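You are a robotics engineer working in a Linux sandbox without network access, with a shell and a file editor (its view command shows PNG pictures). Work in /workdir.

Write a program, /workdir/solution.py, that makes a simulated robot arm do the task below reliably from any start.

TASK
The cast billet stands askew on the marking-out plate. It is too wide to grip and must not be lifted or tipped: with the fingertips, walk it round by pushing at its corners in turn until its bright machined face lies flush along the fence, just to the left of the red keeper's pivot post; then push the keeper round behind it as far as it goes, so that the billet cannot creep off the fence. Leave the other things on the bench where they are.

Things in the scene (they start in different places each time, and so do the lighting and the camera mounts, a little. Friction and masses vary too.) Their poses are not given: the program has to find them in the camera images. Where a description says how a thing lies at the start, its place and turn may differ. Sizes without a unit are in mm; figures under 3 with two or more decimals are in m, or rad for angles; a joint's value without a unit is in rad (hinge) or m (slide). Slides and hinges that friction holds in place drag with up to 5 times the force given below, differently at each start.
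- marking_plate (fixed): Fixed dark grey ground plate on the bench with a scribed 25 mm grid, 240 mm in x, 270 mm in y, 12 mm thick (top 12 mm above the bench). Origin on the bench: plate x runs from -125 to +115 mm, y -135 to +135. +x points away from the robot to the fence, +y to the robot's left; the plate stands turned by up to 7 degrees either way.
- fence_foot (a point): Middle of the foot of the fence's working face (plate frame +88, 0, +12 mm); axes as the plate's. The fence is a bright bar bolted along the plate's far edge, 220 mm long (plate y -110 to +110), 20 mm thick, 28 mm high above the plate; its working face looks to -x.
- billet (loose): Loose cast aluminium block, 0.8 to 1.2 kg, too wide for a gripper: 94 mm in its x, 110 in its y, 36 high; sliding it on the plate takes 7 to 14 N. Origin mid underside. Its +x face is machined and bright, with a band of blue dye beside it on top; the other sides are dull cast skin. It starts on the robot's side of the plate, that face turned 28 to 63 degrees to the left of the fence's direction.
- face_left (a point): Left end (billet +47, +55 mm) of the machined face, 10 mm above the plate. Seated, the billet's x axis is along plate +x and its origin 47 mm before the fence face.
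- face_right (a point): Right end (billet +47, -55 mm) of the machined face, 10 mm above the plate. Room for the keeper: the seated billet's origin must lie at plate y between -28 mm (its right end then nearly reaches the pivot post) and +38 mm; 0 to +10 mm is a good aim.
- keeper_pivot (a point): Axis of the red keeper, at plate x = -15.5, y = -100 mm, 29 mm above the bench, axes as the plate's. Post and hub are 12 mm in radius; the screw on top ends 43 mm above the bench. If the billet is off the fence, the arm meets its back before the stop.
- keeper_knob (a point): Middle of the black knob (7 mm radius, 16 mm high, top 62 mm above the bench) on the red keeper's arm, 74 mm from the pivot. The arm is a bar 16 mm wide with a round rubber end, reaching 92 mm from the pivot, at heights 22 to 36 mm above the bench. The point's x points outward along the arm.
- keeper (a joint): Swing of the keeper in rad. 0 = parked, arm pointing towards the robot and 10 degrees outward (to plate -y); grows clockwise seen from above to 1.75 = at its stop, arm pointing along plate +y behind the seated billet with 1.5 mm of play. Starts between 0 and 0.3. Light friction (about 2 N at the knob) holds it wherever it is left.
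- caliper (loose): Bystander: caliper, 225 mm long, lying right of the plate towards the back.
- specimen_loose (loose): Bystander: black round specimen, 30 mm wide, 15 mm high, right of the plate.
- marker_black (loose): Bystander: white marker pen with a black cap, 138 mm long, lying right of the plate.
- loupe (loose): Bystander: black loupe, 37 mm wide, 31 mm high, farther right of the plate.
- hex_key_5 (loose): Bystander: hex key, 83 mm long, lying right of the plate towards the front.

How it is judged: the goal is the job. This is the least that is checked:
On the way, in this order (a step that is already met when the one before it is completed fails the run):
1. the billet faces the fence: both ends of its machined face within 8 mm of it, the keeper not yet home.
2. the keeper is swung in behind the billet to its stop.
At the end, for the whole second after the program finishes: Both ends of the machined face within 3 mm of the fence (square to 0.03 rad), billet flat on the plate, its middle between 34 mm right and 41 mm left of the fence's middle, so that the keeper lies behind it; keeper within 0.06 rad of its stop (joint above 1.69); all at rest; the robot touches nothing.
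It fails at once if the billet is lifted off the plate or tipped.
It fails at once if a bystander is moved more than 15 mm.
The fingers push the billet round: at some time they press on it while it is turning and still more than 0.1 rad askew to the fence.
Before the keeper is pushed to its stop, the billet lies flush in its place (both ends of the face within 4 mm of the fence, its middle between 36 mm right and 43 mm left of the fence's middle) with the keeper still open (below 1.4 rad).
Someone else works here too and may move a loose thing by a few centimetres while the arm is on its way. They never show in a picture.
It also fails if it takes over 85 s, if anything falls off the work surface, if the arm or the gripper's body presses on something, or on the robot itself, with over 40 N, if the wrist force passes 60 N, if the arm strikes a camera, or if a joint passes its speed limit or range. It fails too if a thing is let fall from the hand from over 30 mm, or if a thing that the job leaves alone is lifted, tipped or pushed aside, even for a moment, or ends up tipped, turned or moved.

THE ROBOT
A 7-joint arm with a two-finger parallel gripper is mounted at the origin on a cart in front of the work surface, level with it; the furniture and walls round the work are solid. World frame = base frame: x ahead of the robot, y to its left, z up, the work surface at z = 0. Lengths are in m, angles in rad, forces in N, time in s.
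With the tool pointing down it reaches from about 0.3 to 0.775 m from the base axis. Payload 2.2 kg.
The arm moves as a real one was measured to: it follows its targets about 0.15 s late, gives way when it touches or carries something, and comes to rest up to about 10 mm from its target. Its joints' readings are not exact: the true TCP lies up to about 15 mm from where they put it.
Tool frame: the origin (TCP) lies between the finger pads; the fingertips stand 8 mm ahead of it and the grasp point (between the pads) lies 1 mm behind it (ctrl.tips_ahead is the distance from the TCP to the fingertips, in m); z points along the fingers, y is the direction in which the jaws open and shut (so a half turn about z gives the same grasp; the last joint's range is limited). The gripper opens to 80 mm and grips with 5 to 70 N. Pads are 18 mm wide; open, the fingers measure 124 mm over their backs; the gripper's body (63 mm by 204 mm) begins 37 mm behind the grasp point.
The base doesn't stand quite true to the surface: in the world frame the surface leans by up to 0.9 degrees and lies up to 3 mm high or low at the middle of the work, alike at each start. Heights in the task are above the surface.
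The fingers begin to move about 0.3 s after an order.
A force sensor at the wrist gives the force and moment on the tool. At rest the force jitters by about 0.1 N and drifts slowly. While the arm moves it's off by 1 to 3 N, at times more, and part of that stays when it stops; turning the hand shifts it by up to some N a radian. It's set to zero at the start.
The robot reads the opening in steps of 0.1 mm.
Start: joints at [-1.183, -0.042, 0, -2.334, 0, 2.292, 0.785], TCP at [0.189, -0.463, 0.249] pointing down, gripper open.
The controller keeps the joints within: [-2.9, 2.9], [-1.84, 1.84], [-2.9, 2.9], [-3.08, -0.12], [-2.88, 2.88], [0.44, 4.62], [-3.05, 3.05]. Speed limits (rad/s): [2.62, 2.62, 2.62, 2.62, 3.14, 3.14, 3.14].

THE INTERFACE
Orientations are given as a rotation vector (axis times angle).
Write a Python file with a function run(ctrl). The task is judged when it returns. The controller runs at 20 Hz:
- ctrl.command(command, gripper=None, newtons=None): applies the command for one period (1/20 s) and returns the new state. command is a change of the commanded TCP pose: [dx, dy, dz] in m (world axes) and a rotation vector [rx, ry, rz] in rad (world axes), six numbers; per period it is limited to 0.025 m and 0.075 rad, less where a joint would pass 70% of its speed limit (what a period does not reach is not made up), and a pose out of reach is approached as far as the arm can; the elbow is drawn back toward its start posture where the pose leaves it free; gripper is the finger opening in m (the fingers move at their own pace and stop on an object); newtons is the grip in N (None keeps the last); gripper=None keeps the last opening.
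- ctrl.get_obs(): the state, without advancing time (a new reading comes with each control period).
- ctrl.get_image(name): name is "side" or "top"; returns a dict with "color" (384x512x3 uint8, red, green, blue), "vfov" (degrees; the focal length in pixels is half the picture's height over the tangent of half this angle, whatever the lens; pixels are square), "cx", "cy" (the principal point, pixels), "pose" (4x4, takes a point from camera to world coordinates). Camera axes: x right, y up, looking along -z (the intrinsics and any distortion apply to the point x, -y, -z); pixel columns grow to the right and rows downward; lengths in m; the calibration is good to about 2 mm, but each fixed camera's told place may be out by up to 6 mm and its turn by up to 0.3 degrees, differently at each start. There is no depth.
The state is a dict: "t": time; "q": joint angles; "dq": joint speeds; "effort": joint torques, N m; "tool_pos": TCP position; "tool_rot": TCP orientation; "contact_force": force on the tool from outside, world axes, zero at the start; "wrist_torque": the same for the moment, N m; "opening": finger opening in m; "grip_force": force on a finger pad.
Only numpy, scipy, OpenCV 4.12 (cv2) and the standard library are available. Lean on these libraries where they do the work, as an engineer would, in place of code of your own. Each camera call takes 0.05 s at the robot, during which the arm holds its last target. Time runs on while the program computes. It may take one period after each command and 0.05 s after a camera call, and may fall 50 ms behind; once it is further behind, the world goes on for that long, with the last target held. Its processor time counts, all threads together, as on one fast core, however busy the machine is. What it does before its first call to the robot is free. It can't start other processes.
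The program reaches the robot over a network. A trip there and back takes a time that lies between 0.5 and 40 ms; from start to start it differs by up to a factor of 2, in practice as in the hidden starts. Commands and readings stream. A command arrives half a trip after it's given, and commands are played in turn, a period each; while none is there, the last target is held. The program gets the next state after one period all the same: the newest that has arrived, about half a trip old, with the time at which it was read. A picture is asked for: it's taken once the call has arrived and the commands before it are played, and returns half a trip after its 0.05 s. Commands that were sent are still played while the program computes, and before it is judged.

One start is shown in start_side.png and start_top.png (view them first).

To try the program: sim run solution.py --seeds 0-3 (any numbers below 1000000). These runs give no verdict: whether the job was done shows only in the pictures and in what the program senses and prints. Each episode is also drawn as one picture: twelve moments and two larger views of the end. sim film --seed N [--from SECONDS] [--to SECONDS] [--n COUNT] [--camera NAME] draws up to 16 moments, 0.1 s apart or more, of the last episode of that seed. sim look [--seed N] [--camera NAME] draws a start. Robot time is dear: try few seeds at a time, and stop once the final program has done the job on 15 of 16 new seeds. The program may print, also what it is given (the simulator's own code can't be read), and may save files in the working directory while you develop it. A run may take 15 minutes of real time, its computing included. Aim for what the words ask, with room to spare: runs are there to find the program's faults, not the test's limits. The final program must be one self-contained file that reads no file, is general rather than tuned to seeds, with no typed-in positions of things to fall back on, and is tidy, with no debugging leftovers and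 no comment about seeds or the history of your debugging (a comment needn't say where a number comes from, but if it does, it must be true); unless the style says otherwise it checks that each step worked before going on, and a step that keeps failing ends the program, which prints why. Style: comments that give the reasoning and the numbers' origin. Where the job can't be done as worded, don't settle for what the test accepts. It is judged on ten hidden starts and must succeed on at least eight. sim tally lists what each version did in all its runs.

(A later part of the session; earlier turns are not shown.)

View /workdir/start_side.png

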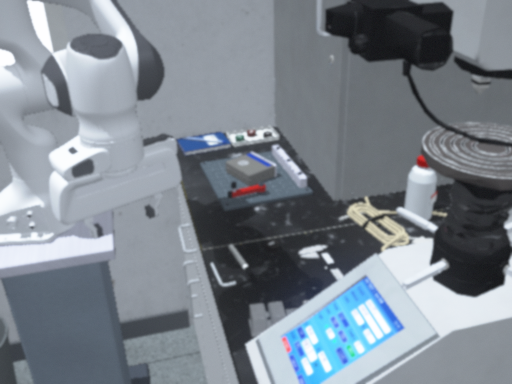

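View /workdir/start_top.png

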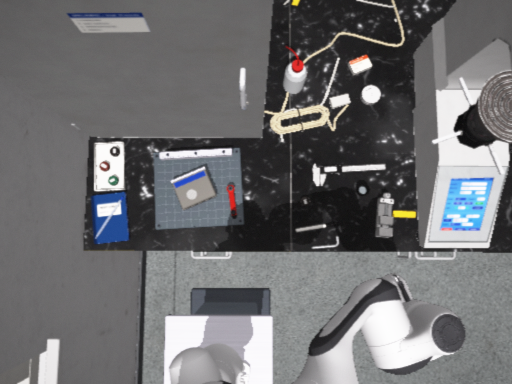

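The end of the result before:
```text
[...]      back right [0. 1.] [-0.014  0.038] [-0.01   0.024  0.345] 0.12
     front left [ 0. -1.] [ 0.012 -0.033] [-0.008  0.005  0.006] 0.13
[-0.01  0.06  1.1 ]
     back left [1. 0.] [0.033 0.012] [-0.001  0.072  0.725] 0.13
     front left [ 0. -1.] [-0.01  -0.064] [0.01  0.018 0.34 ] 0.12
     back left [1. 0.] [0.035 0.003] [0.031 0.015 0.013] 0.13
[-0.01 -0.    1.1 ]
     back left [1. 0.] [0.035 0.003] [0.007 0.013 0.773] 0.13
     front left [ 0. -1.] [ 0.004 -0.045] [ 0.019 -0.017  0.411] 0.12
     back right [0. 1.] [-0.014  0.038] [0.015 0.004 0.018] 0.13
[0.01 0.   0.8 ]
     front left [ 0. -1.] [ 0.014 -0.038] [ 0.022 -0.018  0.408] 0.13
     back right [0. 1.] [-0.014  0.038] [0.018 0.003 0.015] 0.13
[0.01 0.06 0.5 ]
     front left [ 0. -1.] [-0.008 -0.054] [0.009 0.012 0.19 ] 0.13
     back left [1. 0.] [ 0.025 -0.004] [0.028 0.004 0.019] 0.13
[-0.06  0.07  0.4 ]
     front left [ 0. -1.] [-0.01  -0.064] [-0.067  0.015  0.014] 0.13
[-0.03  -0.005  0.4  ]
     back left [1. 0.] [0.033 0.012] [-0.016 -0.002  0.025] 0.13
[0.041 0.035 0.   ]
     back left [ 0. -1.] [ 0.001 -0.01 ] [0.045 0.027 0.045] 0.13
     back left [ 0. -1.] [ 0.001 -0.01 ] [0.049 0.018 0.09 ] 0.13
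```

```bash
cd /workdir; cat solution.py dev/wrap.py > dev/s.py; sim run dev/s.py --seeds 0-1
```

```text
seed 0: ran (50.81 s)
  peaks (forces smoothed over 0.04 s; joint_speed as a share of its limit): {'wrist_N': 22.81, 'joint_speed': 0.4}
  printed:
    3.1 s: billet x -19.1 mm, y 25.1 mm, 0.842 rad; keeper 0.166 rad
    16.1 s: billet x -16.7 mm, y 26.0 mm, 0.823 rad; keeper 0.167 rad
    arm less camera, mm: [-5.4 -2.4  4.1]
    pushing the front left corner to turn by -0.39 rad
    22.4 s: billet x 1.0 mm, y 4.9 mm, 0.462 rad; keeper 0.166 rad
    pushing the back left corner to turn by -0.38 rad
    28.5 s: billet x 23.1 mm, y 3.7 mm, 0.093 rad; keeper 0.166 rad
    pressing the billet to the fence
    34.9 s: billet x 42.1 mm, y -2.3 mm, -0.006 rad; keeper 0.166 rad
    closing the keeper
    40.4 s: billet x 42.1 mm, y -2.3 mm, -0.006 rad; keeper 0.284 rad
    closing the keeper
    48.9 s: billet x 42.1 mm, y -2.3 mm, -0.007 rad; keeper 1.741 rad
    done; the face's ends are off the fence by, mm: [-1.4 -0.7]
    /workdir/dev/r_1799216969018.pkl
seed 1: ran (40.86 s)
  peaks (forces smoothed over 0.04 s; joint_speed as a share of its limit): {'wrist_N': 20.95, 'joint_speed': 0.37}
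  printed:
    2.9 s: billet x -42.6 mm, y 42.7 mm, 0.411 rad; keeper 0.165 rad
    16.1 s: billet x -40.8 mm, y 42.5 mm, 0.402 rad; keeper 0.166 rad
    arm less camera, mm: [ 3.3 -3.9  3.9]
    pushing the front left corner to turn by -0.36 rad
    22.7 s: billet x -37.3 mm, y 7.8 mm, 0.064 rad; keeper 0.166 rad
    pressing the billet to the fence
    30.3 s: billet x 42.4 mm, y 5.0 mm, -0.012 rad; keeper 0.165 rad
    closing the keeper
    38.9 s: billet x 42.4 mm, y 5.0 mm, -0.012 rad; keeper 1.760 rad
    done; the face's ends are off the fence by, mm: [-2.1 -0.7]
    /workdir/dev/r_1799216954017.pkl
seed 0 drawn, picture: /workdir/pics/film_7_0.png
seed 1 drawn, picture: /workdir/pics/film_7_1.png
2 run
```

```bash
cd /workdir; cat > dev/a2.py <<'E'
import pickle,sys,numpy as np
np.set_printoptions(precision=1,suppress=True,linewidth=200)
log,ims=pickle.load(open(sys.argv[1],'rb'));t0,t1,k=float(sys.argv[2]),float(sys.argv[3]),int(sys.argv[4])
for st,o,tg,tr,off,org,ax in log[::k]:
    if t0<o['t']<t1:
        tip=(o['tool_pos']-org)@ax-off;m=o['wrist_torque']@ax
        print('%.2f'%o['t'],'/'.join(st[-3:-1]),'tip',tip*1e3,'err',(tg-tip)*1e3,'trim',tr*1e3,'F',o['contact_force']@ax,'Fm',np.array([-m[1],m[0]])/.19,round(o['opening']*1e3))
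E
python3 dev/a2.py dev/r_1799216969018.pkl 29.5 48 2
```

View /workdir/pics/film_7_0.png

```text
29.51 travel/move tip [-53.1   4.3  73. ] err [  1.3  -0.6 -10.7] trim [1.1 2.2 0.8] F [-1.2  1.   0.1] Fm [-0.   0.3] 55
29.61 get_down/settle tip [-55.7   3.5  66.3] err [ 3.8  0.2 -8.3] trim [1.4 2.2 0.4] F [-1.8  1.  -1.1] Fm [-0.3  0.2] 55
29.71 get_down/settle tip [-56.7   3.1  61.1] err [ 4.8  0.6 -3.1] trim [ 2.7  2.3 -0.9] F [-0.8 -0.3 -1.2] Fm [-0.3  0.1] 55
29.81 get_down/settle tip [-55.3   3.5  59.1] err [ 3.4  0.2 -1.1] trim [ 4.1  2.4 -1.6] F [-1.   0.6  0. ] Fm [-0.1  0.3] 55
29.91 lower/follow tip [-53.3   4.   58.9] err [ 1.4 -0.4 -0.9] trim [ 5.   2.5 -1.9] F [-0.4  0.1 -0.5] Fm [-0.1  0.3] 55
30.01 lower/follow tip [-52.1   4.4  58.6] err [ 0.3 -0.7 -4.5] trim [ 5.3  2.3 -2.2] F [-0.6 -0.1  0.3] Fm [-0.   0.3] 55
30.11 lower/follow tip [-52.5   4.2  56.2] err [ 0.7 -0.5 -6. ] trim [ 5.4  2.1 -2.5] F [-1.3 -0.5  0.7] Fm [-0.1  0.2] 55
30.21 lower/follow tip [-53.1   3.9  52.2] err [ 1.2 -0.2 -5.8] trim [ 5.6  2.  -3.2] F [-0.9 -0.8  0.6] Fm [-0.1  0.3] 55
30.31 lower/follow tip [-53.2   3.6  47.3] err [ 1.3  0.  -4.8] trim [ 6.   1.9 -3.7] F [-0.5 -0.   0.3] Fm [-0.   0.2] 55
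30.41 lower/follow tip [-52.8   3.3  42.5] err [ 1.   0.3 -3.8] trim [ 6.4  2.  -3.9] F [-0.1 -0.4  0. ] Fm [-0.1  0.2] 55
30.51 lower/follow tip [-52.2   3.2  38. ] err [ 0.4  0.4 -3.2] trim [ 6.6  2.1 -3.8] F [-0.9 -0.3 -0.2] Fm [-0.1  0.3] 55
30.61 lower/follow tip [-51.7   3.2  34. ] err [-0.1  0.4 -3.1] trim [ 6.7  2.2 -3.6] F [-0.9 -0.5 -0.1] Fm [-0.   0.3] 55
30.71 lower/follow tip [-51.4   3.3  30.3] err [-0.5  0.4 -3.3] trim [ 6.6  2.3 -3.4] F [-1.4 -0.1  0.2] Fm [-0.   0.4] 55
30.81 lower/follow tip [-51.2   3.3  27.1] err [-0.7  0.4 -0.1] trim [ 6.5  2.5 -3.2] F [-1.2 -0.2  0. ] Fm [-0.1  0.3] 55
30.91 press_home/follow tip [-50.7   3.4  25.7] err [0.9 0.3 1.3] trim [ 6.3  2.6 -3.1] F [-1.1 -0.5  0.1] Fm [-0.1  0.2] 55
31.01 press_home/follow tip [-48.6   3.9  26.3] err [ 2.8 -0.2  0.7] trim [ 5.8  2.6 -2.7] F [-1.3  0.1 -0.1] Fm [-0.2  0.3] 55
31.11 press_home/follow tip [-44.7   4.3  27.8] err [ 2.8 -0.6 -0.8] trim [ 5.5  2.5 -2.7] F [-1.1 -0.5  0.1] Fm [-0.2  0.3] 55
31.21 press_home/follow tip [-40.6   4.2  28.6] err [ 2.7 -0.6 -1.6] trim [ 5.1  2.3 -3. ] F [-0.7 -0.1  0.6] Fm [-0.1  0.3] 55
31.31 press_home/follow tip [-36.8   3.9  28.5] err [ 2.9 -0.2 -1.5] trim [ 4.7  2.2 -3.5] F [-0.6  0.4 -0.3] Fm [-0.2  0.3] 55
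31.41 press_home/follow tip [-33.1   3.6  27.7] err [ 3.1  0.  -0.7] trim [ 4.4  2.1 -3.9] F [-1.  -0.4  0.5] Fm [-0.3  0.2] 55
31.51 press_home/follow tip [-30.2   4.2  27.3] err [ 4.3 -0.6 -0.3] trim [ 4.2  2.1 -4.1] F [-4.   0.5  2.9] Fm [-2.9  1.2] 55
31.61 press_home/follow tip [-27.3   5.   27.3] err [ 5.3 -1.3 -0.3] trim [ 4.4  1.9 -4.2] F [-3.8  0.7  2.3] Fm [-3.1  1.6] 55
31.71 press_home/follow tip [-23.5   5.5  27.2] err [ 4.5 -1.8 -0.2] trim [ 4.8  1.5 -4.2] F [-4.   1.2  1.7] Fm [-2.9  1.9] 55
31.81 press_home/follow tip [-19.8   5.4  27.1] err [ 2.7 -1.7 -0.1] trim [ 5.3  0.9 -4.3] F [-3.1  1.4  2.6] Fm [-2.8  2.2] 55
31.91 press_home/follow tip [-17.2   4.8  27.1] err [ 2.  -1.1 -0.1] trim [ 5.4  0.4 -4.3] F [-3.5  0.8  1.8] Fm [-3.   1.5] 55
32.01 press_home/follow tip [-15.1   4.   27.1] err [ 1.8 -0.3 -0.1] trim [ 5.4  0.2 -4.3] F [-4.1  1.1  2.7] Fm [-3.2  1.6] 55
32.11 press_home/follow tip [-13.2   3.4  27.1] err [ 1.9  0.2 -0.1] trim [ 5.4  0.1 -4.4] F [-4.   0.9  2.6] Fm [-3.4  1.3] 55
32.21 press_home/follow tip [-11.5   3.1  27.1] err [ 2.1  0.6 -0.1] trim [ 5.4  0.2 -4.4] F [-3.9  0.3  2.6] Fm [-3.5  1. ] 55
32.31 press_home/follow tip [-9.7  2.9 27.1] err [ 2.3  0.8 -0.1] trim [ 5.5  0.4 -4.4] F [-3.4 -0.2  2.1] Fm [-3.5  0.7] 55
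32.41 press_home/follow tip [-9.2  2.7 27.2] err [ 3.7  1.  -0.2] trim [ 5.7  0.7 -4.5] F [-7.  -0.   4.4] Fm [-6.4  0.8] 55
32.51 press_home/follow tip [-9.1  2.6 27.2] err [ 5.6  1.  -0.2] trim [ 6.3  1.  -4.5] F [-8.3 -0.5  4.4] Fm [-7.8  0.7] 55
32.61 press_home/follow tip [-9.   2.5 27.3] err [ 7.4  1.2 -0.3] trim [ 7.6  1.3 -4.6] F [-10.3  -1.5   5.3] Fm [-9.9  0.6] 55
32.71 press_home/follow tip [-8.7  2.2 27.4] err [ 9.1  1.4 -0.4] trim [ 9.3  1.7 -4.7] F [-12.6  -1.9   6.1] Fm [-12.5   0.7] 55
32.81 press_home/follow tip [-8.5  2.  27.5] err [10.8  1.7 -0.5] trim [11.6  2.1 -4.8] F [-15.6  -2.5   7.3] Fm [-15.4   0.4] 55
32.91 back_off/move tip [-8.3  1.7 27.7] err [-0.1  0.1 -0.1] trim [0. 0. 0.] F [-18.8  -3.3   8.1] Fm [-18.9   0.1] 55
33.01 back_off/move tip [-9.2  1.5 27.3] err [-4.   0.4  0.2] trim [-0.   0.1 -0. ] F [-1.1 -0.   0.4] Fm [-0.   0.6] 55
33.11 back_off/move tip [-12.6   0.7  25. ] err [-8.4  1.2  2. ] trim [0.1 0.1 0. ] F [0.4 0.5 0.5] Fm [0.3 0.3] 55
33.21 back_off/settle tip [-18.4   0.1  21.5] err [-4.   1.7  5.5] trim [-0.3  0.5  1. ] F [-0.2  0.5 -0.4] Fm [-0.3  0.2] 55
33.31 travel/move tip [-21.2   0.4  20.3] err [-1.2  1.5  8.2] trim [-1.   1.   2.8] F [-1.   0.1 -0.6] Fm [-0.2  0.3] 55
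33.41 travel/move tip [-20.3   1.2  23.5] err [-2.   0.7 15.5] trim [-1.1  1.3  3.9] F [-1.1 -0.4 -1. ] Fm [-0.2  0.2] 55
33.51 travel/move tip [-16.4   2.6  33.5] err [-6.  -0.7 21.6] trim [-1.1  1.3  3.9] F [-1.4  0.3 -0.3] Fm [-0.   0.3] 55
33.61 travel/move tip [-13.3   3.5  49.3] err [-9.1 -1.7 20.1] trim [-1.1  1.3  3.9] F [0.6 0.7 0.1] Fm [-0.   0.2] 55
33.71 travel/move tip [-12.9   3.7  66.2] err [-9.4 -1.8  8.8] trim [-1.1  1.3  3.9] F [-0.4  0.4  1.5] Fm [-0.1  0.3] 55
33.81 travel/move tip [-15.2   3.2  77. ] err [-7.1 -1.3 -2. ] trim [-3.8  0.7  4.4] F [ 1.2 -0.2  2.2] Fm [-0.1  0.2] 55
33.91 travel/move tip [-19.8   2.2  78.6] err [-8.4  0.4 -3. ] trim [-5.7  0.4  3.6] F [ 0.4 -0.7  1.9] Fm [0.2 0.1] 55
34.01 travel/move tip [-29.2   1.7  74.6] err [-15.5   2.9   2.6] trim [-5.7  0.4  3.6] F [ 0.4 -0.9  1.8] Fm [0.4 0. ] 55
34.11 travel/move tip [-45.4   3.2  70.7] err [-24.1   4.3   8.9] trim [-5.7  0.4  3.6] F [ 0.7 -0.6  0.3] Fm [ 0.5 -0.1] 53
34.21 travel/move tip [-68.1   7.5  70.3] err [-30.6   3.5  12.2] trim [-5.7  0.4  3.6] F [-0.3 -0.5 -0.8] Fm [0.6 0.1] 44
34.31 travel/move tip [-96.5  13.1  72.8] err [-31.4   1.3  12.5] trim [-5.7  0.4  3.6] F [-1.2 -0.1 -1.6] Fm [0.4 0.3] 34
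34.41 travel/move tip [-127.    17.7   76.8] err [-25.7  -0.4  11. ] trim [-5.7  0.4  3.6] F [-2.  -0.6  0. ] Fm [-0.1  0.4] 24
34.51 travel/move tip [-153.9   20.2   81.1] err [-15.3  -0.9   8.3] trim [-5.7  0.4  3.6] F [-1.9  1.2  1.1] Fm [-0.5  0.5] 14
34.61 travel/move tip [-172.6   20.4   85.3] err [-2.4 -0.4  4.7] trim [-5.7  0.4  3.6] F [-3.4 -1.1  0.3] Fm [-0.8  0.4] 4
34.71 look/settle tip [-180.5   19.1   89.1] err [5.5 0.9 0.9] trim [-4.5  0.2  4.6] F [-2.1 -0.6  0.5] Fm [-0.6  0.3] 1
34.81 look/settle tip [-181.    18.7   91.7] err [ 6.   1.3 -1.7] trim [-2.8  0.6  4.6] F [-0.8  0.1  0.4] Fm [-0.1  0.2] 0
34.96 travel/move tip [-180.3   19.    92.3] err [ 5.3  1.  -2.3] trim [-1.   1.   4.1] F [-0.6 -0.6  0.1] Fm [0.  0.2] 0
35.06 travel/move tip [-179.7   18.9   92.5] err [ 8.1 -3.6 -2.9] trim [0.5 1.2 3.4] F [-1.1  0.  -0.4] Fm [-0.2  0.5] 0
35.16 travel/move tip [-176.5   15.8   93.4] err [ 14.5 -14.   -5.2] trim [0.5 1.2 3.4] F [-0.6  0.4 -0.2] Fm [-0.5  1. ] 0
35.26 travel/move tip [-167.8    4.5   94.9] err [ 20.5 -23.3  -8.7] trim [0.5 1.2 3.4] F [-1.5 -0.3  1.3] Fm [-0.6  1. ] 0
35.36 travel/move tip [-153.2  -16.7   95.7] err [ 24.1 -27.5 -11.9] trim [0.5 1.2 3.4] F [-1.6  0.4  2. ] Fm [-0.4  0.6] 0
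35.46 travel/move tip [-134.8  -44.3   95.2] err [ 25.  -26.9 -14. ] trim [0.5 1.2 3.4] F [-2.2 -2.3  1. ] Fm [-0.2  0.3] 0
35.56 travel/move tip [-115.2  -73.4   93.4] err [ 23.5 -23.2 -14.6] trim [0.5 1.2 3.4] F [ 1.  -2.1  0.9] Fm [-0.1 -0.1] 0
35.66 travel/move tip [-96.7 -99.7  90.4] err [ 19.8 -17.5 -13.7] trim [0.5 1.2 3.4] F [ 0.  -1.   0.9] Fm [ 0.  -0.3] 0
35.76 travel/move tip [ -81.3 -120.3   86.7] err [ 14.  -10.5 -11.2] trim [0.5 1.2 3.4] F [ 1.5 -0.2 -0.7] Fm [ 0.1 -0.5] 0
35.86 travel/move tip [ -70.6 -133.1   82.8] err [ 6.7 -2.3 -7.8] trim [0.5 1.2 3.4] F [-0.6 -0.5 -0. ] Fm [ 0.2 -0.5] 0
35.96 travel/move tip [ -65.8 -137.7   79.3] err [ 1.9  2.3 -8.5] trim [1.4 1.9 1.4] F [-0.1 -1.1  0.5] Fm [ 0.2 -0.2] 0
36.06 travel/move tip [ -66.4 -136.5   74.7] err [  2.4   1.1 -12.5] trim [1.7 2.3 0.7] F [-0.4  0.1  1.5] Fm [0.  0.1] 0
36.16 get_down/settle tip [ -68.7 -133.7   67.9] err [ 4.8 -1.7 -9.9] trim [ 2.3  2.2 -0. ] F [-2.   0.2 -0.3] Fm [-0.3  0.4] 0
36.26 get_down/settle tip [ -69.  -132.6   62. ] err [ 5.1 -2.8 -4. ] trim [ 3.8  1.6 -1.7] F [-1.7  0.  -1. ] Fm [-0.2  0.4] 0
36.36 get_down/settle tip [ -67.2 -133.3   59. ] err [ 3.3 -2.1 -1. ] trim [ 5.2  0.8 -2.6] F [-1.6 -0.9 -0.6] Fm [-0.1  0.2] 0
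36.46 lower/follow tip [ -65.  -134.6   58. ] err [ 1.1 -0.8  0. ] trim [ 6.   0.2 -2.8] F [-0.8 -0.6 -0.1] Fm [-0.   0.2] 0
36.56 lower/follow tip [ -63.5 -135.7   57.5] err [-0.4  0.3 -3.4] trim [ 6.2  0.1 -2.8] F [-0.3 -0.4  0.3] Fm [0.1 0.2] 0
36.66 lower/follow tip [ -63.5 -136.    55.5] err [-0.5  0.6 -5.3] trim [ 6.   0.2 -2.8] F [-0.8 -0.4  0.2] Fm [0.  0.2] 0
36.76 lower/follow tip [ -64.  -135.8   51.8] err [ 0.1  0.4 -5.4] trim [ 5.9  0.3 -3.3] F [-1.2 -0.2  0.3] Fm [-0.   0.2] 0
36.86 lower/follow tip [ -64.5 -135.5   47.2] err [ 0.6  0.1 -4.7] trim [ 6.   0.4 -3.7] F [-1.4 -0.7  0.4] Fm [-0.1  0.2] 0
36.96 lower/follow tip [ -64.6 -135.3   42.6] err [ 0.6 -0.1 -4. ] trim [ 6.2  0.4 -3.9] F [-0.6  0.   0.3] Fm [-0.1  0.2] 0
37.06 lower/follow tip [ -64.3 -135.3   38.2] err [ 0.4 -0.1 -3.5] trim [ 6.4  0.4 -3.9] F [-0.5 -0.6  0. ] Fm [-0.   0.2] 0
37.16 lower/follow tip [ -64.  -135.4   34.2] err [ 0.  -0.  -3.4] trim [ 6.4  0.4 -3.7] F [-0.9 -0.3  0.4] Fm [-0.   0.2] 0
37.26 lower/follow tip [ -63.7 -135.5   30.5] err [-0.2  0.1 -3.5] trim [ 6.4  0.4 -3.6] F [-0.9 -0.5  0.8] Fm [-0.   0.2] 0
37.36 lower/follow tip [ -63.5 -135.5   27.2] err [-0.4  0.1 -0.2] trim [ 6.4  0.4 -3.5] F [-0.4 -0.1  0.4] Fm [-0.1  0.2] 0
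37.46 sweep_keeper/follow tip [ -63.1 -135.5   25.6] err [-0.8  0.1  1.4] trim [ 6.2  0.4 -3.4] F [-0.8 -0.5 -0.1] Fm [-0.   0.2] 0
37.56 sweep_keeper/follow tip [ -62.9 -135.    25.4] err [-3.3  2.9  1.6] trim [ 5.9  0.5 -2.9] F [-0.7 -0.7 -0.1] Fm [-0. -0.] 0
37.66 sweep_keeper/follow tip [ -62.9 -132.7   25.4] err [-5.3  4.1  1.6] trim [ 5.4  0.5 -2.5] F [-1.1 -0.9  0.4] Fm [-0.   0.1] 0
37.76 sweep_keeper/follow tip [ -63.6 -129.5   25. ] err [-6.4  4.4  2. ] trim [ 4.3  0.7 -1.9] F [-0.7 -0.5  0.3] Fm [0.1 0.2] 0
37.86 sweep_keeper/follow tip [ -65.6 -126.3   24. ] err [-6.   4.9  3. ] trim [ 2.9  1.  -1.3] F [-1.2 -0.5  0.6] Fm [0.  0.1] 0
37.96 sweep_keeper/follow tip [ -66.4 -124.1   23.5] err [-6.5  6.5  3.5] trim [ 1.6  1.4 -0.3] F [ 1.5 -2.2  0.6] Fm [ 1.8 -1.5] 0
38.06 sweep_keeper/follow tip [ -66.5 -122.6   23.4] err [-7.4  8.9  3.6] trim [-0.   2.4  0.8] F [ 2.3 -4.4  0.5] Fm [ 2.9 -4.3] 0
38.16 sweep_keeper/follow tip [ -66.8 -120.5   23.4] err [-7.9 10.7  3.6] trim [-2.   4.   1.9] F [ 4.1 -6.6 -0.8] Fm [ 4.6 -6.8] 0
38.26 sweep_keeper/follow tip [ -67.1 -117.5   23.4] err [-8.1 11.6  3.6] trim [-4.2  6.1  2.9] F [ 6.3 -9.7 -1.9] Fm [  6.  -11.3] 0
38.36 sweep_keeper/follow tip [ -67.4 -114.8   23.4] err [-8.  12.9  3.6] trim [-6.4  8.5  4. ] F [  8.8 -13.6  -3.3] Fm [  7.3 -15.8] 0
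38.46 back_off/move tip [ -67.6 -112.3   23.4] err [ 0.1 -1.2 -0. ] trim [0. 0. 0.] F [ 11.3 -17.1  -4.9] Fm [  8.8 -20.7] 0
38.56 back_off/move tip [ -67.3 -113.    23.6] err [ 1.  -5.2  1.1] trim [ 0.  -0.5 -0. ] F [ 4.  -3.8 -3.7] Fm [ 1.9 -6.6] 0
38.66 back_off/move tip [ -66.6 -117.9   23.9] err [ 2.2 -7.9  2.8] trim [-0.  -0.5 -0. ] F [-1.1  0.5 -0.3] Fm [-0.6  0.6] 0
38.76 back_off/settle tip [ -65.6 -124.5   24.2] err [ 1.6 -2.6  2.8] trim [ 0.1 -0.8  0.3] F [-0.  -0.4  0.4] Fm [-0.2 -0.1] 0
38.86 travel/move tip [ -65.3 -128.9   24.4] err [1.3 1.8 4. ] trim [ 0.5 -0.9  1.1] F [-1.2 -0.7  0.5] Fm [-0.2 -0.2] 0
38.96 travel/move tip [ -64.  -129.3   25.4] err [-0.   2.3 13.6] trim [ 0.7 -0.7  1.5] F [-0.6  0.3 -0.6] Fm [-0.5  0.1] 0
39.06 travel/move tip [ -60.3 -128.6   31.5] err [-3.7  1.5 23.6] trim [ 0.7 -0.7  1.5] F [-1.1  0.4 -1.2] Fm [-0.3  0.2] 0
39.16 travel/move tip [ -56.5 -127.9   44.8] err [-7.5  0.8 24.5] trim [ 0.7 -0.7  1.5] F [-1.4  0.1 -0.8] Fm [-0.2  0.1] 0
39.26 travel/move tip [ -53.6 -127.    61.7] err [-10.4  -0.1  13.3] trim [ 0.7 -0.7  1.5] F [-0.6 -0.2 -0.3] Fm [0.1 0.1] 0
39.36 travel/move tip [ -54.7 -126.4   73.4] err [-12.7   3.7   2. ] trim [-2.4 -0.8  3.4] F [-0.4 -0.1  1.8] Fm [ 0.2 -0. ] 0
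39.46 travel/move tip [ -61.8 -123.7   75.9] err [-15.2  13.8   0.9] trim [-2.4 -0.8  3.4] F [-1.4 -0.9  1.6] Fm [ 0.2 -0.6] 0
39.56 travel/move tip [ -74.1 -112.8   73.7] err [-17.7  22.5   5.1] trim [-2.4 -0.8  3.4] F [-0.  -2.  -0.4] Fm [ 0.  -0.9] 0
39.66 travel/move tip [-89.  -91.5  72.4] err [-20.8  25.2   8.8] trim [-2.4 -0.8  3.4] F [ 0.3 -1.   0. ] Fm [ 0.2 -0.4] 0
39.76 travel/move tip [-106.7  -63.9   73.8] err [-22.4  23.2  10. ] trim [-2.4 -0.8  3.4] F [-0.8 -2.3 -0.7] Fm [0.3 0. ] 0
39.86 travel/move tip [-126.7  -35.8   77.1] err [-20.5  19.    9.2] trim [-2.4 -0.8  3.4] F [-0.4 -0.3 -0.3] Fm [0.  0.4] 0
39.96 travel/move tip [-146.4  -11.2   81. ] err [-15.6  14.    7.2] trim [-2.4 -0.8  3.4] F [-2.1  0.8  0.2] Fm [-0.2  0.6] 0
40.06 travel/move tip [-162.8    7.2   84.7] err [-8.8  8.4  4.8] trim [-2.4 -0.8  3.4] F [-2.1  1.8 -0. ] Fm [-0.5  0.8] 0
40.16 travel/move tip [-173.5   18.    87.6] err [-1.5  2.   2.4] trim [-2.4 -0.8  3.4] F [-2.4  0.9  0.4] Fm [-0.5  0.9] 0
40.26 look/settle tip [-177.5   20.7   89.4] err [ 2.5 -0.7  0.6] trim [-1.8 -1.3  3.8] F [-1.9  0.7  0.6] Fm [-0.4  0.5] 0
40.36 look/settle tip [-177.6   20.    90.1] err [ 2.6 -0.  -0.1] trim [-1.  -1.5  3.9] F [-0.4 -0.   0.4] Fm [0.2 0.3] 0
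40.51 travel/move tip [-177.1   19.    90.1] err [ 2.1  1.  -0.1] trim [-0.3 -1.4  3.9] F [-0.6 -0.4  0.1] Fm [0.  0.2] 0
40.61 travel/move tip [-176.8   18.3   90.1] err [ 5.  -2.8 -0.6] trim [ 0.4 -1.1  3.9] F [-1.   0.4 -0. ] Fm [-0.   0.5] 0
40.71 travel/move tip [-174.8   14.7   90.4] err [ 12.3 -12.2  -2.1] trim [ 0.4 -1.1  3.9] F [-1.  -0.2  0.6] Fm [-0.6  0.8] 0
40.81 travel/move tip [-167.3    3.8   91.9] err [ 19.1 -21.2  -5.6] trim [ 0.4 -1.1  3.9] F [-2.   0.5 -0. ] Fm [-0.6  1. ] 0
40.91 travel/move tip [-153.6  -16.5   94.3] err [ 22.9 -25.2 -10.5] trim [ 0.4 -1.1  3.9] F [-0.8  0.8 -0.3] Fm [-0.4  0.6] 0
41.01 travel/move tip [-136.1  -42.9   95.4] err [ 24.1 -24.8 -14.2] trim [ 0.4 -1.1  3.9] F [-0.7  0.5  0.1] Fm [-0.3  0.1] 0
41.11 travel/move tip [-117.5  -70.6   94.3] err [ 22.9 -21.5 -15.5] trim [ 0.4 -1.1  3.9] F [-1.8 -1.2  0.9] Fm [-0.2 -0.1] 0
41.21 travel/move tip [-99.8 -95.9  91.3] err [ 19.5 -16.1 -14.5] trim [ 0.4 -1.1  3.9] F [-1.5 -0.7  1.2] Fm [-0.  -0.3] 0
41.31 travel/move tip [ -84.8 -116.1   87.2] err [ 13.8  -8.9 -11.8] trim [ 0.4 -1.1  3.9] F [ 1.1 -0.4 -0.2] Fm [ 0.1 -0.5] 0
41.41 travel/move tip [ -74.4 -128.6   83.1] err [ 6.7 -0.8 -8.1] trim [ 0.4 -1.1  3.9] F [ 0.5 -1.6 -1. ] Fm [ 0.2 -0.5] 0
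41.51 travel/move tip [ -69.7 -132.7   79.6] err [ 2.   3.2 -8.8] trim [ 1.3 -0.   1.8] F [-0.3 -1.  -0.1] Fm [ 0.1 -0.3] 0
41.61 travel/move tip [ -70.3 -131.9   75.1] err [  2.5   2.4 -12.8] trim [1.6 0.4 1.1] F [ 0.1 -0.9  0.7] Fm [-0.   0.1] 0
41.71 get_down/settle tip [ -72.7 -130.4   68.3] err [  4.9   0.9 -10.3] trim [2.2 0.7 0.3] F [-0.4 -0.5 -0.6] Fm [-0.3  0.3] 0
41.81 get_down/settle tip [ -72.9 -129.7   62.4] err [ 5.2  0.2 -4.4] trim [ 3.7  0.9 -1.5] F [-1.6 -0.4 -0.7] Fm [-0.3  0.2] 0
41.91 get_down/settle tip [ -71.1 -129.6   59.3] err [ 3.4  0.1 -1.3] trim [ 5.1  1.  -2.5] F [-0.9 -0.7  0.1] Fm [-0.1  0.2] 0
42.01 lower/follow tip [ -68.9 -129.4   58.2] err [ 1.1 -0.1 -0.2] trim [ 6.   1.  -2.8] F [-0.4 -0.3 -0.1] Fm [-0.   0.2] 0
42.11 lower/follow tip [ -67.4 -129.2   57.6] err [-0.4 -0.2 -3.5] trim [ 6.2  0.9 -2.8] F [-0.8 -0.2  0.6] Fm [0.  0.2] 0
42.21 lower/follow tip [ -67.3 -129.1   55.5] err [-0.5 -0.4 -5.2] trim [ 6.   0.8 -2.9] F [0.1 0.6 0.5] Fm [-0.   0.2] 0
42.31 lower/follow tip [ -67.8 -128.9   51.7] err [ 0.1 -0.5 -5.3] trim [ 5.9  0.7 -3.3] F [-0.5 -0.5  0.5] Fm [-0.1  0.1] 0
42.41 lower/follow tip [ -68.3 -129.    47.1] err [ 0.5 -0.5 -4.6] trim [ 6.   0.5 -3.7] F [-1.  -0.3  0.1] Fm [-0.1  0.2] 0
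42.51 lower/follow tip [ -68.4 -129.2   42.5] err [ 0.6 -0.2 -3.9] trim [ 6.2  0.4 -3.9] F [-1.  -0.7 -0. ] Fm [-0.1  0.2] 0
42.61 lower/follow tip [ -68.1 -129.5   38.2] err [ 0.4 -0.  -3.5] trim [ 6.3  0.4 -3.9] F [-0.8 -0.2  0.5] Fm [-0.1  0.2] 0
42.71 lower/follow tip [ -67.8 -129.6   34.2] err [ 0.   0.1 -3.4] trim [ 6.4  0.4 -3.7] F [-0.6 -0.4  0.6] Fm [-0.1  0.2] 0
42.81 lower/follow tip [ -67.5 -129.6   30.5] err [-0.2  0.1 -3.5] trim [ 6.4  0.4 -3.6] F [-0.   0.3  0.2] Fm [-0.   0.2] 0
42.91 lower/follow tip [ -67.4 -129.6   27.2] err [-0.4  0.1 -0.2] trim [ 6.3  0.5 -3.5] F [-0.9  0.3 -0.7] Fm [-0.   0.2] 0
43.01 sweep_keeper/follow tip [ -66.9 -129.5   25.6] err [-0.8  0.1  1.4] trim [ 6.2  0.5 -3.4] F [-1.  -0.1  0. ] Fm [-0.1  0.2] 0
43.11 sweep_keeper/follow tip [ -66.7 -129.1   25.4] err [-2.9  3.1  1.6] trim [ 5.9  0.5 -2.9] F [-0.9 -0.2  0.2] Fm [0. 0.] 0
43.21 sweep_keeper/follow tip [ -66.7 -126.8   25.4] err [-4.5  4.5  1.6] trim [ 5.4  0.5 -2.5] F [-0.7 -0.3  0.5] Fm [-0.   0.2] 0
43.31 sweep_keeper/follow tip [ -67.  -123.4   25.3] err [-5.6  4.9  1.7] trim [ 4.4  0.8 -2. ] F [-0.5 -1.4  0.7] Fm [0.1 0.2] 0
43.41 sweep_keeper/follow tip [ -68.3 -120.1   24.7] err [-5.4  5.4  2.3] trim [ 3.1  1.1 -1.4] F [-0.9 -0.6 -0. ] Fm [ 0.  -0.2] 0
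43.51 sweep_keeper/follow tip [ -67.5 -119.1   24.9] err [-7.   8.3  2.1] trim [ 1.7  1.8 -0.8] F [ 2.  -4.4 -0.8] Fm [ 2.8 -4. ] 0
43.61 sweep_keeper/follow tip [ -67.7 -117.7   24.8] err [-7.4 10.9  2.2] trim [-0.2  3.3 -0.1] F [ 3.5 -5.4 -0.3] Fm [ 4.  -4.6] 0
43.71 sweep_keeper/follow tip [ -67.6 -113.3   24.9] err [-7.8 10.5  2.1] trim [-2.3  5.4  0.5] F [ 3.4 -3.1  1.9] Fm [ 3.2 -1.2] 0
43.81 sweep_keeper/follow tip [ -67.5 -107.2   25. ] err [-8.   8.4  2. ] trim [-4.6  7.2  1.1] F [ 4.5 -7.2  2.4] Fm [ 5.2 -7.1] 0
43.91 sweep_keeper/follow tip [ -69.  -101.9   24.9] err [-6.3  7.1  2.1] trim [-6.9  8.4  1.8] F [ 6.3 -7.5  0. ] Fm [ 6.5 -6.5] 0
44.01 sweep_keeper/follow tip [-69.9 -96.8  25.1] err [-4.9  5.9  1.9] trim [-8.9  9.3  2.4] F [ 6.7 -8.2  0.9] Fm [ 7.7 -7.2] 0
44.11 sweep_keeper/follow tip [-71.  -92.3  25.3] err [-3.   5.4  1.7] trim [-10.3   9.8   2.9] F [ 7.2 -8.7 -0.6] Fm [ 7.4 -8. ] 0
44.21 sweep_keeper/follow tip [-72.  -88.6  25.5] err [-1.1  5.5  1.5] trim [-11.4  10.2   3.4] F [ 6.1 -8.4 -0.3] Fm [ 5.9 -7.5] 0
44.31 sweep_keeper/follow tip [-72.4 -85.   25.9] err [0.6 5.8 1.1] trim [-11.8  10.7   3.9] F [ 10.6 -11.   -5.2] Fm [ 10.7 -11.6] 0
44.41 sweep_keeper/follow tip [-72.1 -83.9  26.1] err [1.8 8.4 0.9] trim [-11.9  11.5   4.2] F [  9.6 -12.3  -7. ] Fm [ 10.2 -12.4] 0
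44.51 sweep_keeper/follow tip [-71.5 -82.   26.4] err [ 3.  10.1  0.6] trim [-11.8  13.1   4.4] F [ 11.  -13.1  -8.3] Fm [ 10.9 -13.9] 0
44.61 sweep_keeper/follow tip [-69.9 -77.8  27.8] err [ 3.3  9.3 -0.8] trim [-11.4  15.    4.6] F [  6.9 -12.9  -0.7] Fm [  6.4 -11.4] 0
44.71 sweep_keeper/follow tip [-67.9 -71.2  29.4] err [ 3.6  6.  -2.4] trim [-10.9  15.    4.2] F [  6.4 -12.8  -0.8] Fm [  6.1 -12. ] 0
44.81 sweep_keeper/follow tip [-68.3 -63.1  29.7] err [ 6.4  1.1 -2.7] trim [-10.4  15.    3.5] F [-2.3 -3.4  3. ] Fm [-1.5 -2.7] 0
44.91 sweep_keeper/follow tip [-70.6 -50.6  29.6] err [11.3 -8.4 -2.6] trim [-8.8 13.7  2.7] F [-0.6 -1.6  0.3] Fm [-0.9 -4.3] 0
45.01 sweep_keeper/follow tip [-71.2 -45.6  29.7] err [ 14.8 -10.6  -2.7] trim [-5.9 10.   1.9] F [-2.4 -1.5  0. ] Fm [-2.2 -1.5] 0
45.11 sweep_keeper/follow tip [-70.4 -45.5  29.9] err [16.9 -8.1 -2.9] trim [-2.2  6.2  1.1] F [-5.8 -0.5 -1. ] Fm [-5.5  0.1] 0
45.21 sweep_keeper/follow tip [-68.3 -44.7  29.7] err [18.  -6.4 -2.7] trim [2.  3.1 0.2] F [-9.6  3.8  1.7] Fm [-9.6  5.6] 0
45.31 sweep_keeper/follow tip [-64.4 -42.3  29.9] err [17.5 -6.6 -2.9] trim [ 6.5  0.5 -0.6] F [-10.8   7.5   0.3] Fm [-10.9   8.3] 0
45.41 sweep_keeper/follow tip [-58.6 -39.   29.8] err [15.2 -7.9 -2.8] trim [10.6 -2.2 -1.5] F [-11.   10.1   1.2] Fm [-11.7  11.3] 0
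45.51 sweep_keeper/follow tip [-51.1 -36.   29.8] err [11.2 -9.1 -2.8] trim [13.8 -5.3 -2.3] F [-9.2  7.4  0.9] Fm [-9.1  9.1] 0
45.61 sweep_keeper/follow tip [-40.7 -39.5  29.3] err [ 3.6 -4.9 -2.3] trim [15.  -8.3 -3.1] F [-6.6  2.5  0. ] Fm [-6.4  4.5] 0
45.71 sweep_keeper/follow tip [-32.7 -43.4  28.1] err [-2.4 -1.  -1.1] trim [14.7 -9.5 -3.7] F [-6.   4.9  2.7] Fm [-5.   5.2] 0
45.81 sweep_keeper/follow tip [-28.2 -46.5  26.8] err [-5.   2.1  0.2] trim [13.2 -9.6 -3.9] F [-5.2  3.2  2.1] Fm [-4.5  4.1] 0
45.91 sweep_keeper/follow tip [-26.3 -48.1  25.9] err [-5.   3.7  1.1] trim [11.1 -8.8 -3.8] F [-4.5  2.7  2.2] Fm [-4.   3.6] 0
46.01 sweep_keeper/follow tip [-26.  -48.2  25.7] err [-3.2  3.8  1.3] trim [ 9.1 -7.6 -3.4] F [-6.   3.4  3.5] Fm [-5.1  3.9] 0
46.11 sweep_keeper/follow tip [-26.  -48.2  25.8] err [-1.3  3.8  1.2] trim [ 7.7 -6.5 -3.1] F [-6.1  3.1  3.4] Fm [-5.2  3.7] 0
46.21 sweep_keeper/follow tip [-26.  -48.1  25.8] err [0.6 3.8 1.2] trim [ 6.9 -5.4 -2.7] F [-6.5  2.9  3.3] Fm [-5.6  3.3] 0
46.31 sweep_keeper/follow tip [-25.9 -48.1  25.9] err [2.5 3.7 1.1] trim [ 6.6 -4.3 -2.3] F [-7.1  1.9  2.5] Fm [-6.2  2.6] 0
46.41 sweep_keeper/follow tip [-25.9 -48.   26. ] err [4.4 3.6 1. ] trim [ 6.9 -3.2 -2. ] F [-8.   1.5  1.9] Fm [-7.1  1.7] 0
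46.51 sweep_keeper/follow tip [-25.8 -48.   26.2] err [6.3 3.6 0.8] trim [ 7.8 -2.1 -1.7] F [-9.2  0.7  0.9] Fm [-8.2  0.8] 0
46.61 sweep_keeper/follow tip [-25.7 -48.   26.2] err [8.1 3.6 0.8] trim [ 9.2 -1.  -1.5] F [-11.2  -0.9   1.5] Fm [-10.2  -0.2] 0
46.71 sweep_keeper/follow tip [-25.7 -47.9  26.3] err [10.   3.5  0.7] trim [11.2  0.1 -1.3] F [-14.2  -1.9   2.4] Fm [-12.7  -1.5] 0
46.81 sweep_keeper/follow tip [-25.6 -47.8  26.4] err [11.8  3.5  0.6] trim [13.7  1.1 -1.1] F [-17.4  -3.9   3.4] Fm [-15.7  -3.2] 0
46.91 sweep_keeper/follow tip [-25.5 -47.8  26.5] err [13.7  3.4  0.5] trim [15.   2.2 -0.9] F [-20.4  -5.6   4.1] Fm [-18.8  -5.1] 0
47.01 back_off/move tip [-25.5 -47.8  26.6] err [ 0.   0.  -0.1] trim [0. 0. 0.] F [-22.7  -6.8   4.3] Fm [-20.9  -5.7] 0
47.11 back_off/move tip [-27.4 -48.2  25.8] err [-2.9 -0.5  0.9] trim [0.1 0.  0. ] F [-5.5 -0.5  4.7] Fm [-4.   0.4] 0
47.21 back_off/move tip [-30.  -48.7  23.9] err [-7.9 -1.5  3.1] trim [0.4 0.1 0.1] F [ 0.2  0.2 -0.8] Fm [0.3 0.3] 0
47.31 back_off/settle tip [-35.7 -49.7  20.7] err [-3.6 -0.7  6.3] trim [0.1 0.  1.3] F [-0.4 -0.  -0.3] Fm [-0.3  0. ] 0
47.41 travel/move tip [-38.3 -50.2  20.1] err [-0.9 -0.3  8.3] trim [-0.5 -0.1  3.2] F [-1.1 -0.  -0.1] Fm [-0.2  0. ] 0
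47.51 travel/move tip [-37.2 -50.   23.7] err [-2.1 -0.4 15.3] trim [-0.6 -0.1  4.3] F [-0.9 -1.  -1. ] Fm [-0.2  0.1] 0
47.61 travel/move tip [-33.  -49.3  33.7] err [-6.2 -1.1 21.4] trim [-0.6 -0.1  4.3] F [-1.9 -0.7 -1.5] Fm [0. 0.] 0
47.71 travel/move tip [-30.  -48.8  49.2] err [-9.2 -1.7 20.2] trim [-0.6 -0.1  4.3] F [-0.9  0.3 -1. ] Fm [-0.1  0.1] 0
47.81 travel/move tip [-29.6 -48.6  66. ] err [-9.7 -1.9  9. ] trim [-0.6 -0.1  4.3] F [ 0.4 -0.4  1.1] Fm [0.  0.1] 0
47.91 travel/move tip [-32.2 -48.9  76.9] err [-12.2   1.1  -1.3] trim [-3.4 -0.7  4.9] F [1.1 1.  0.8] Fm [0.2 0.1] 0
```

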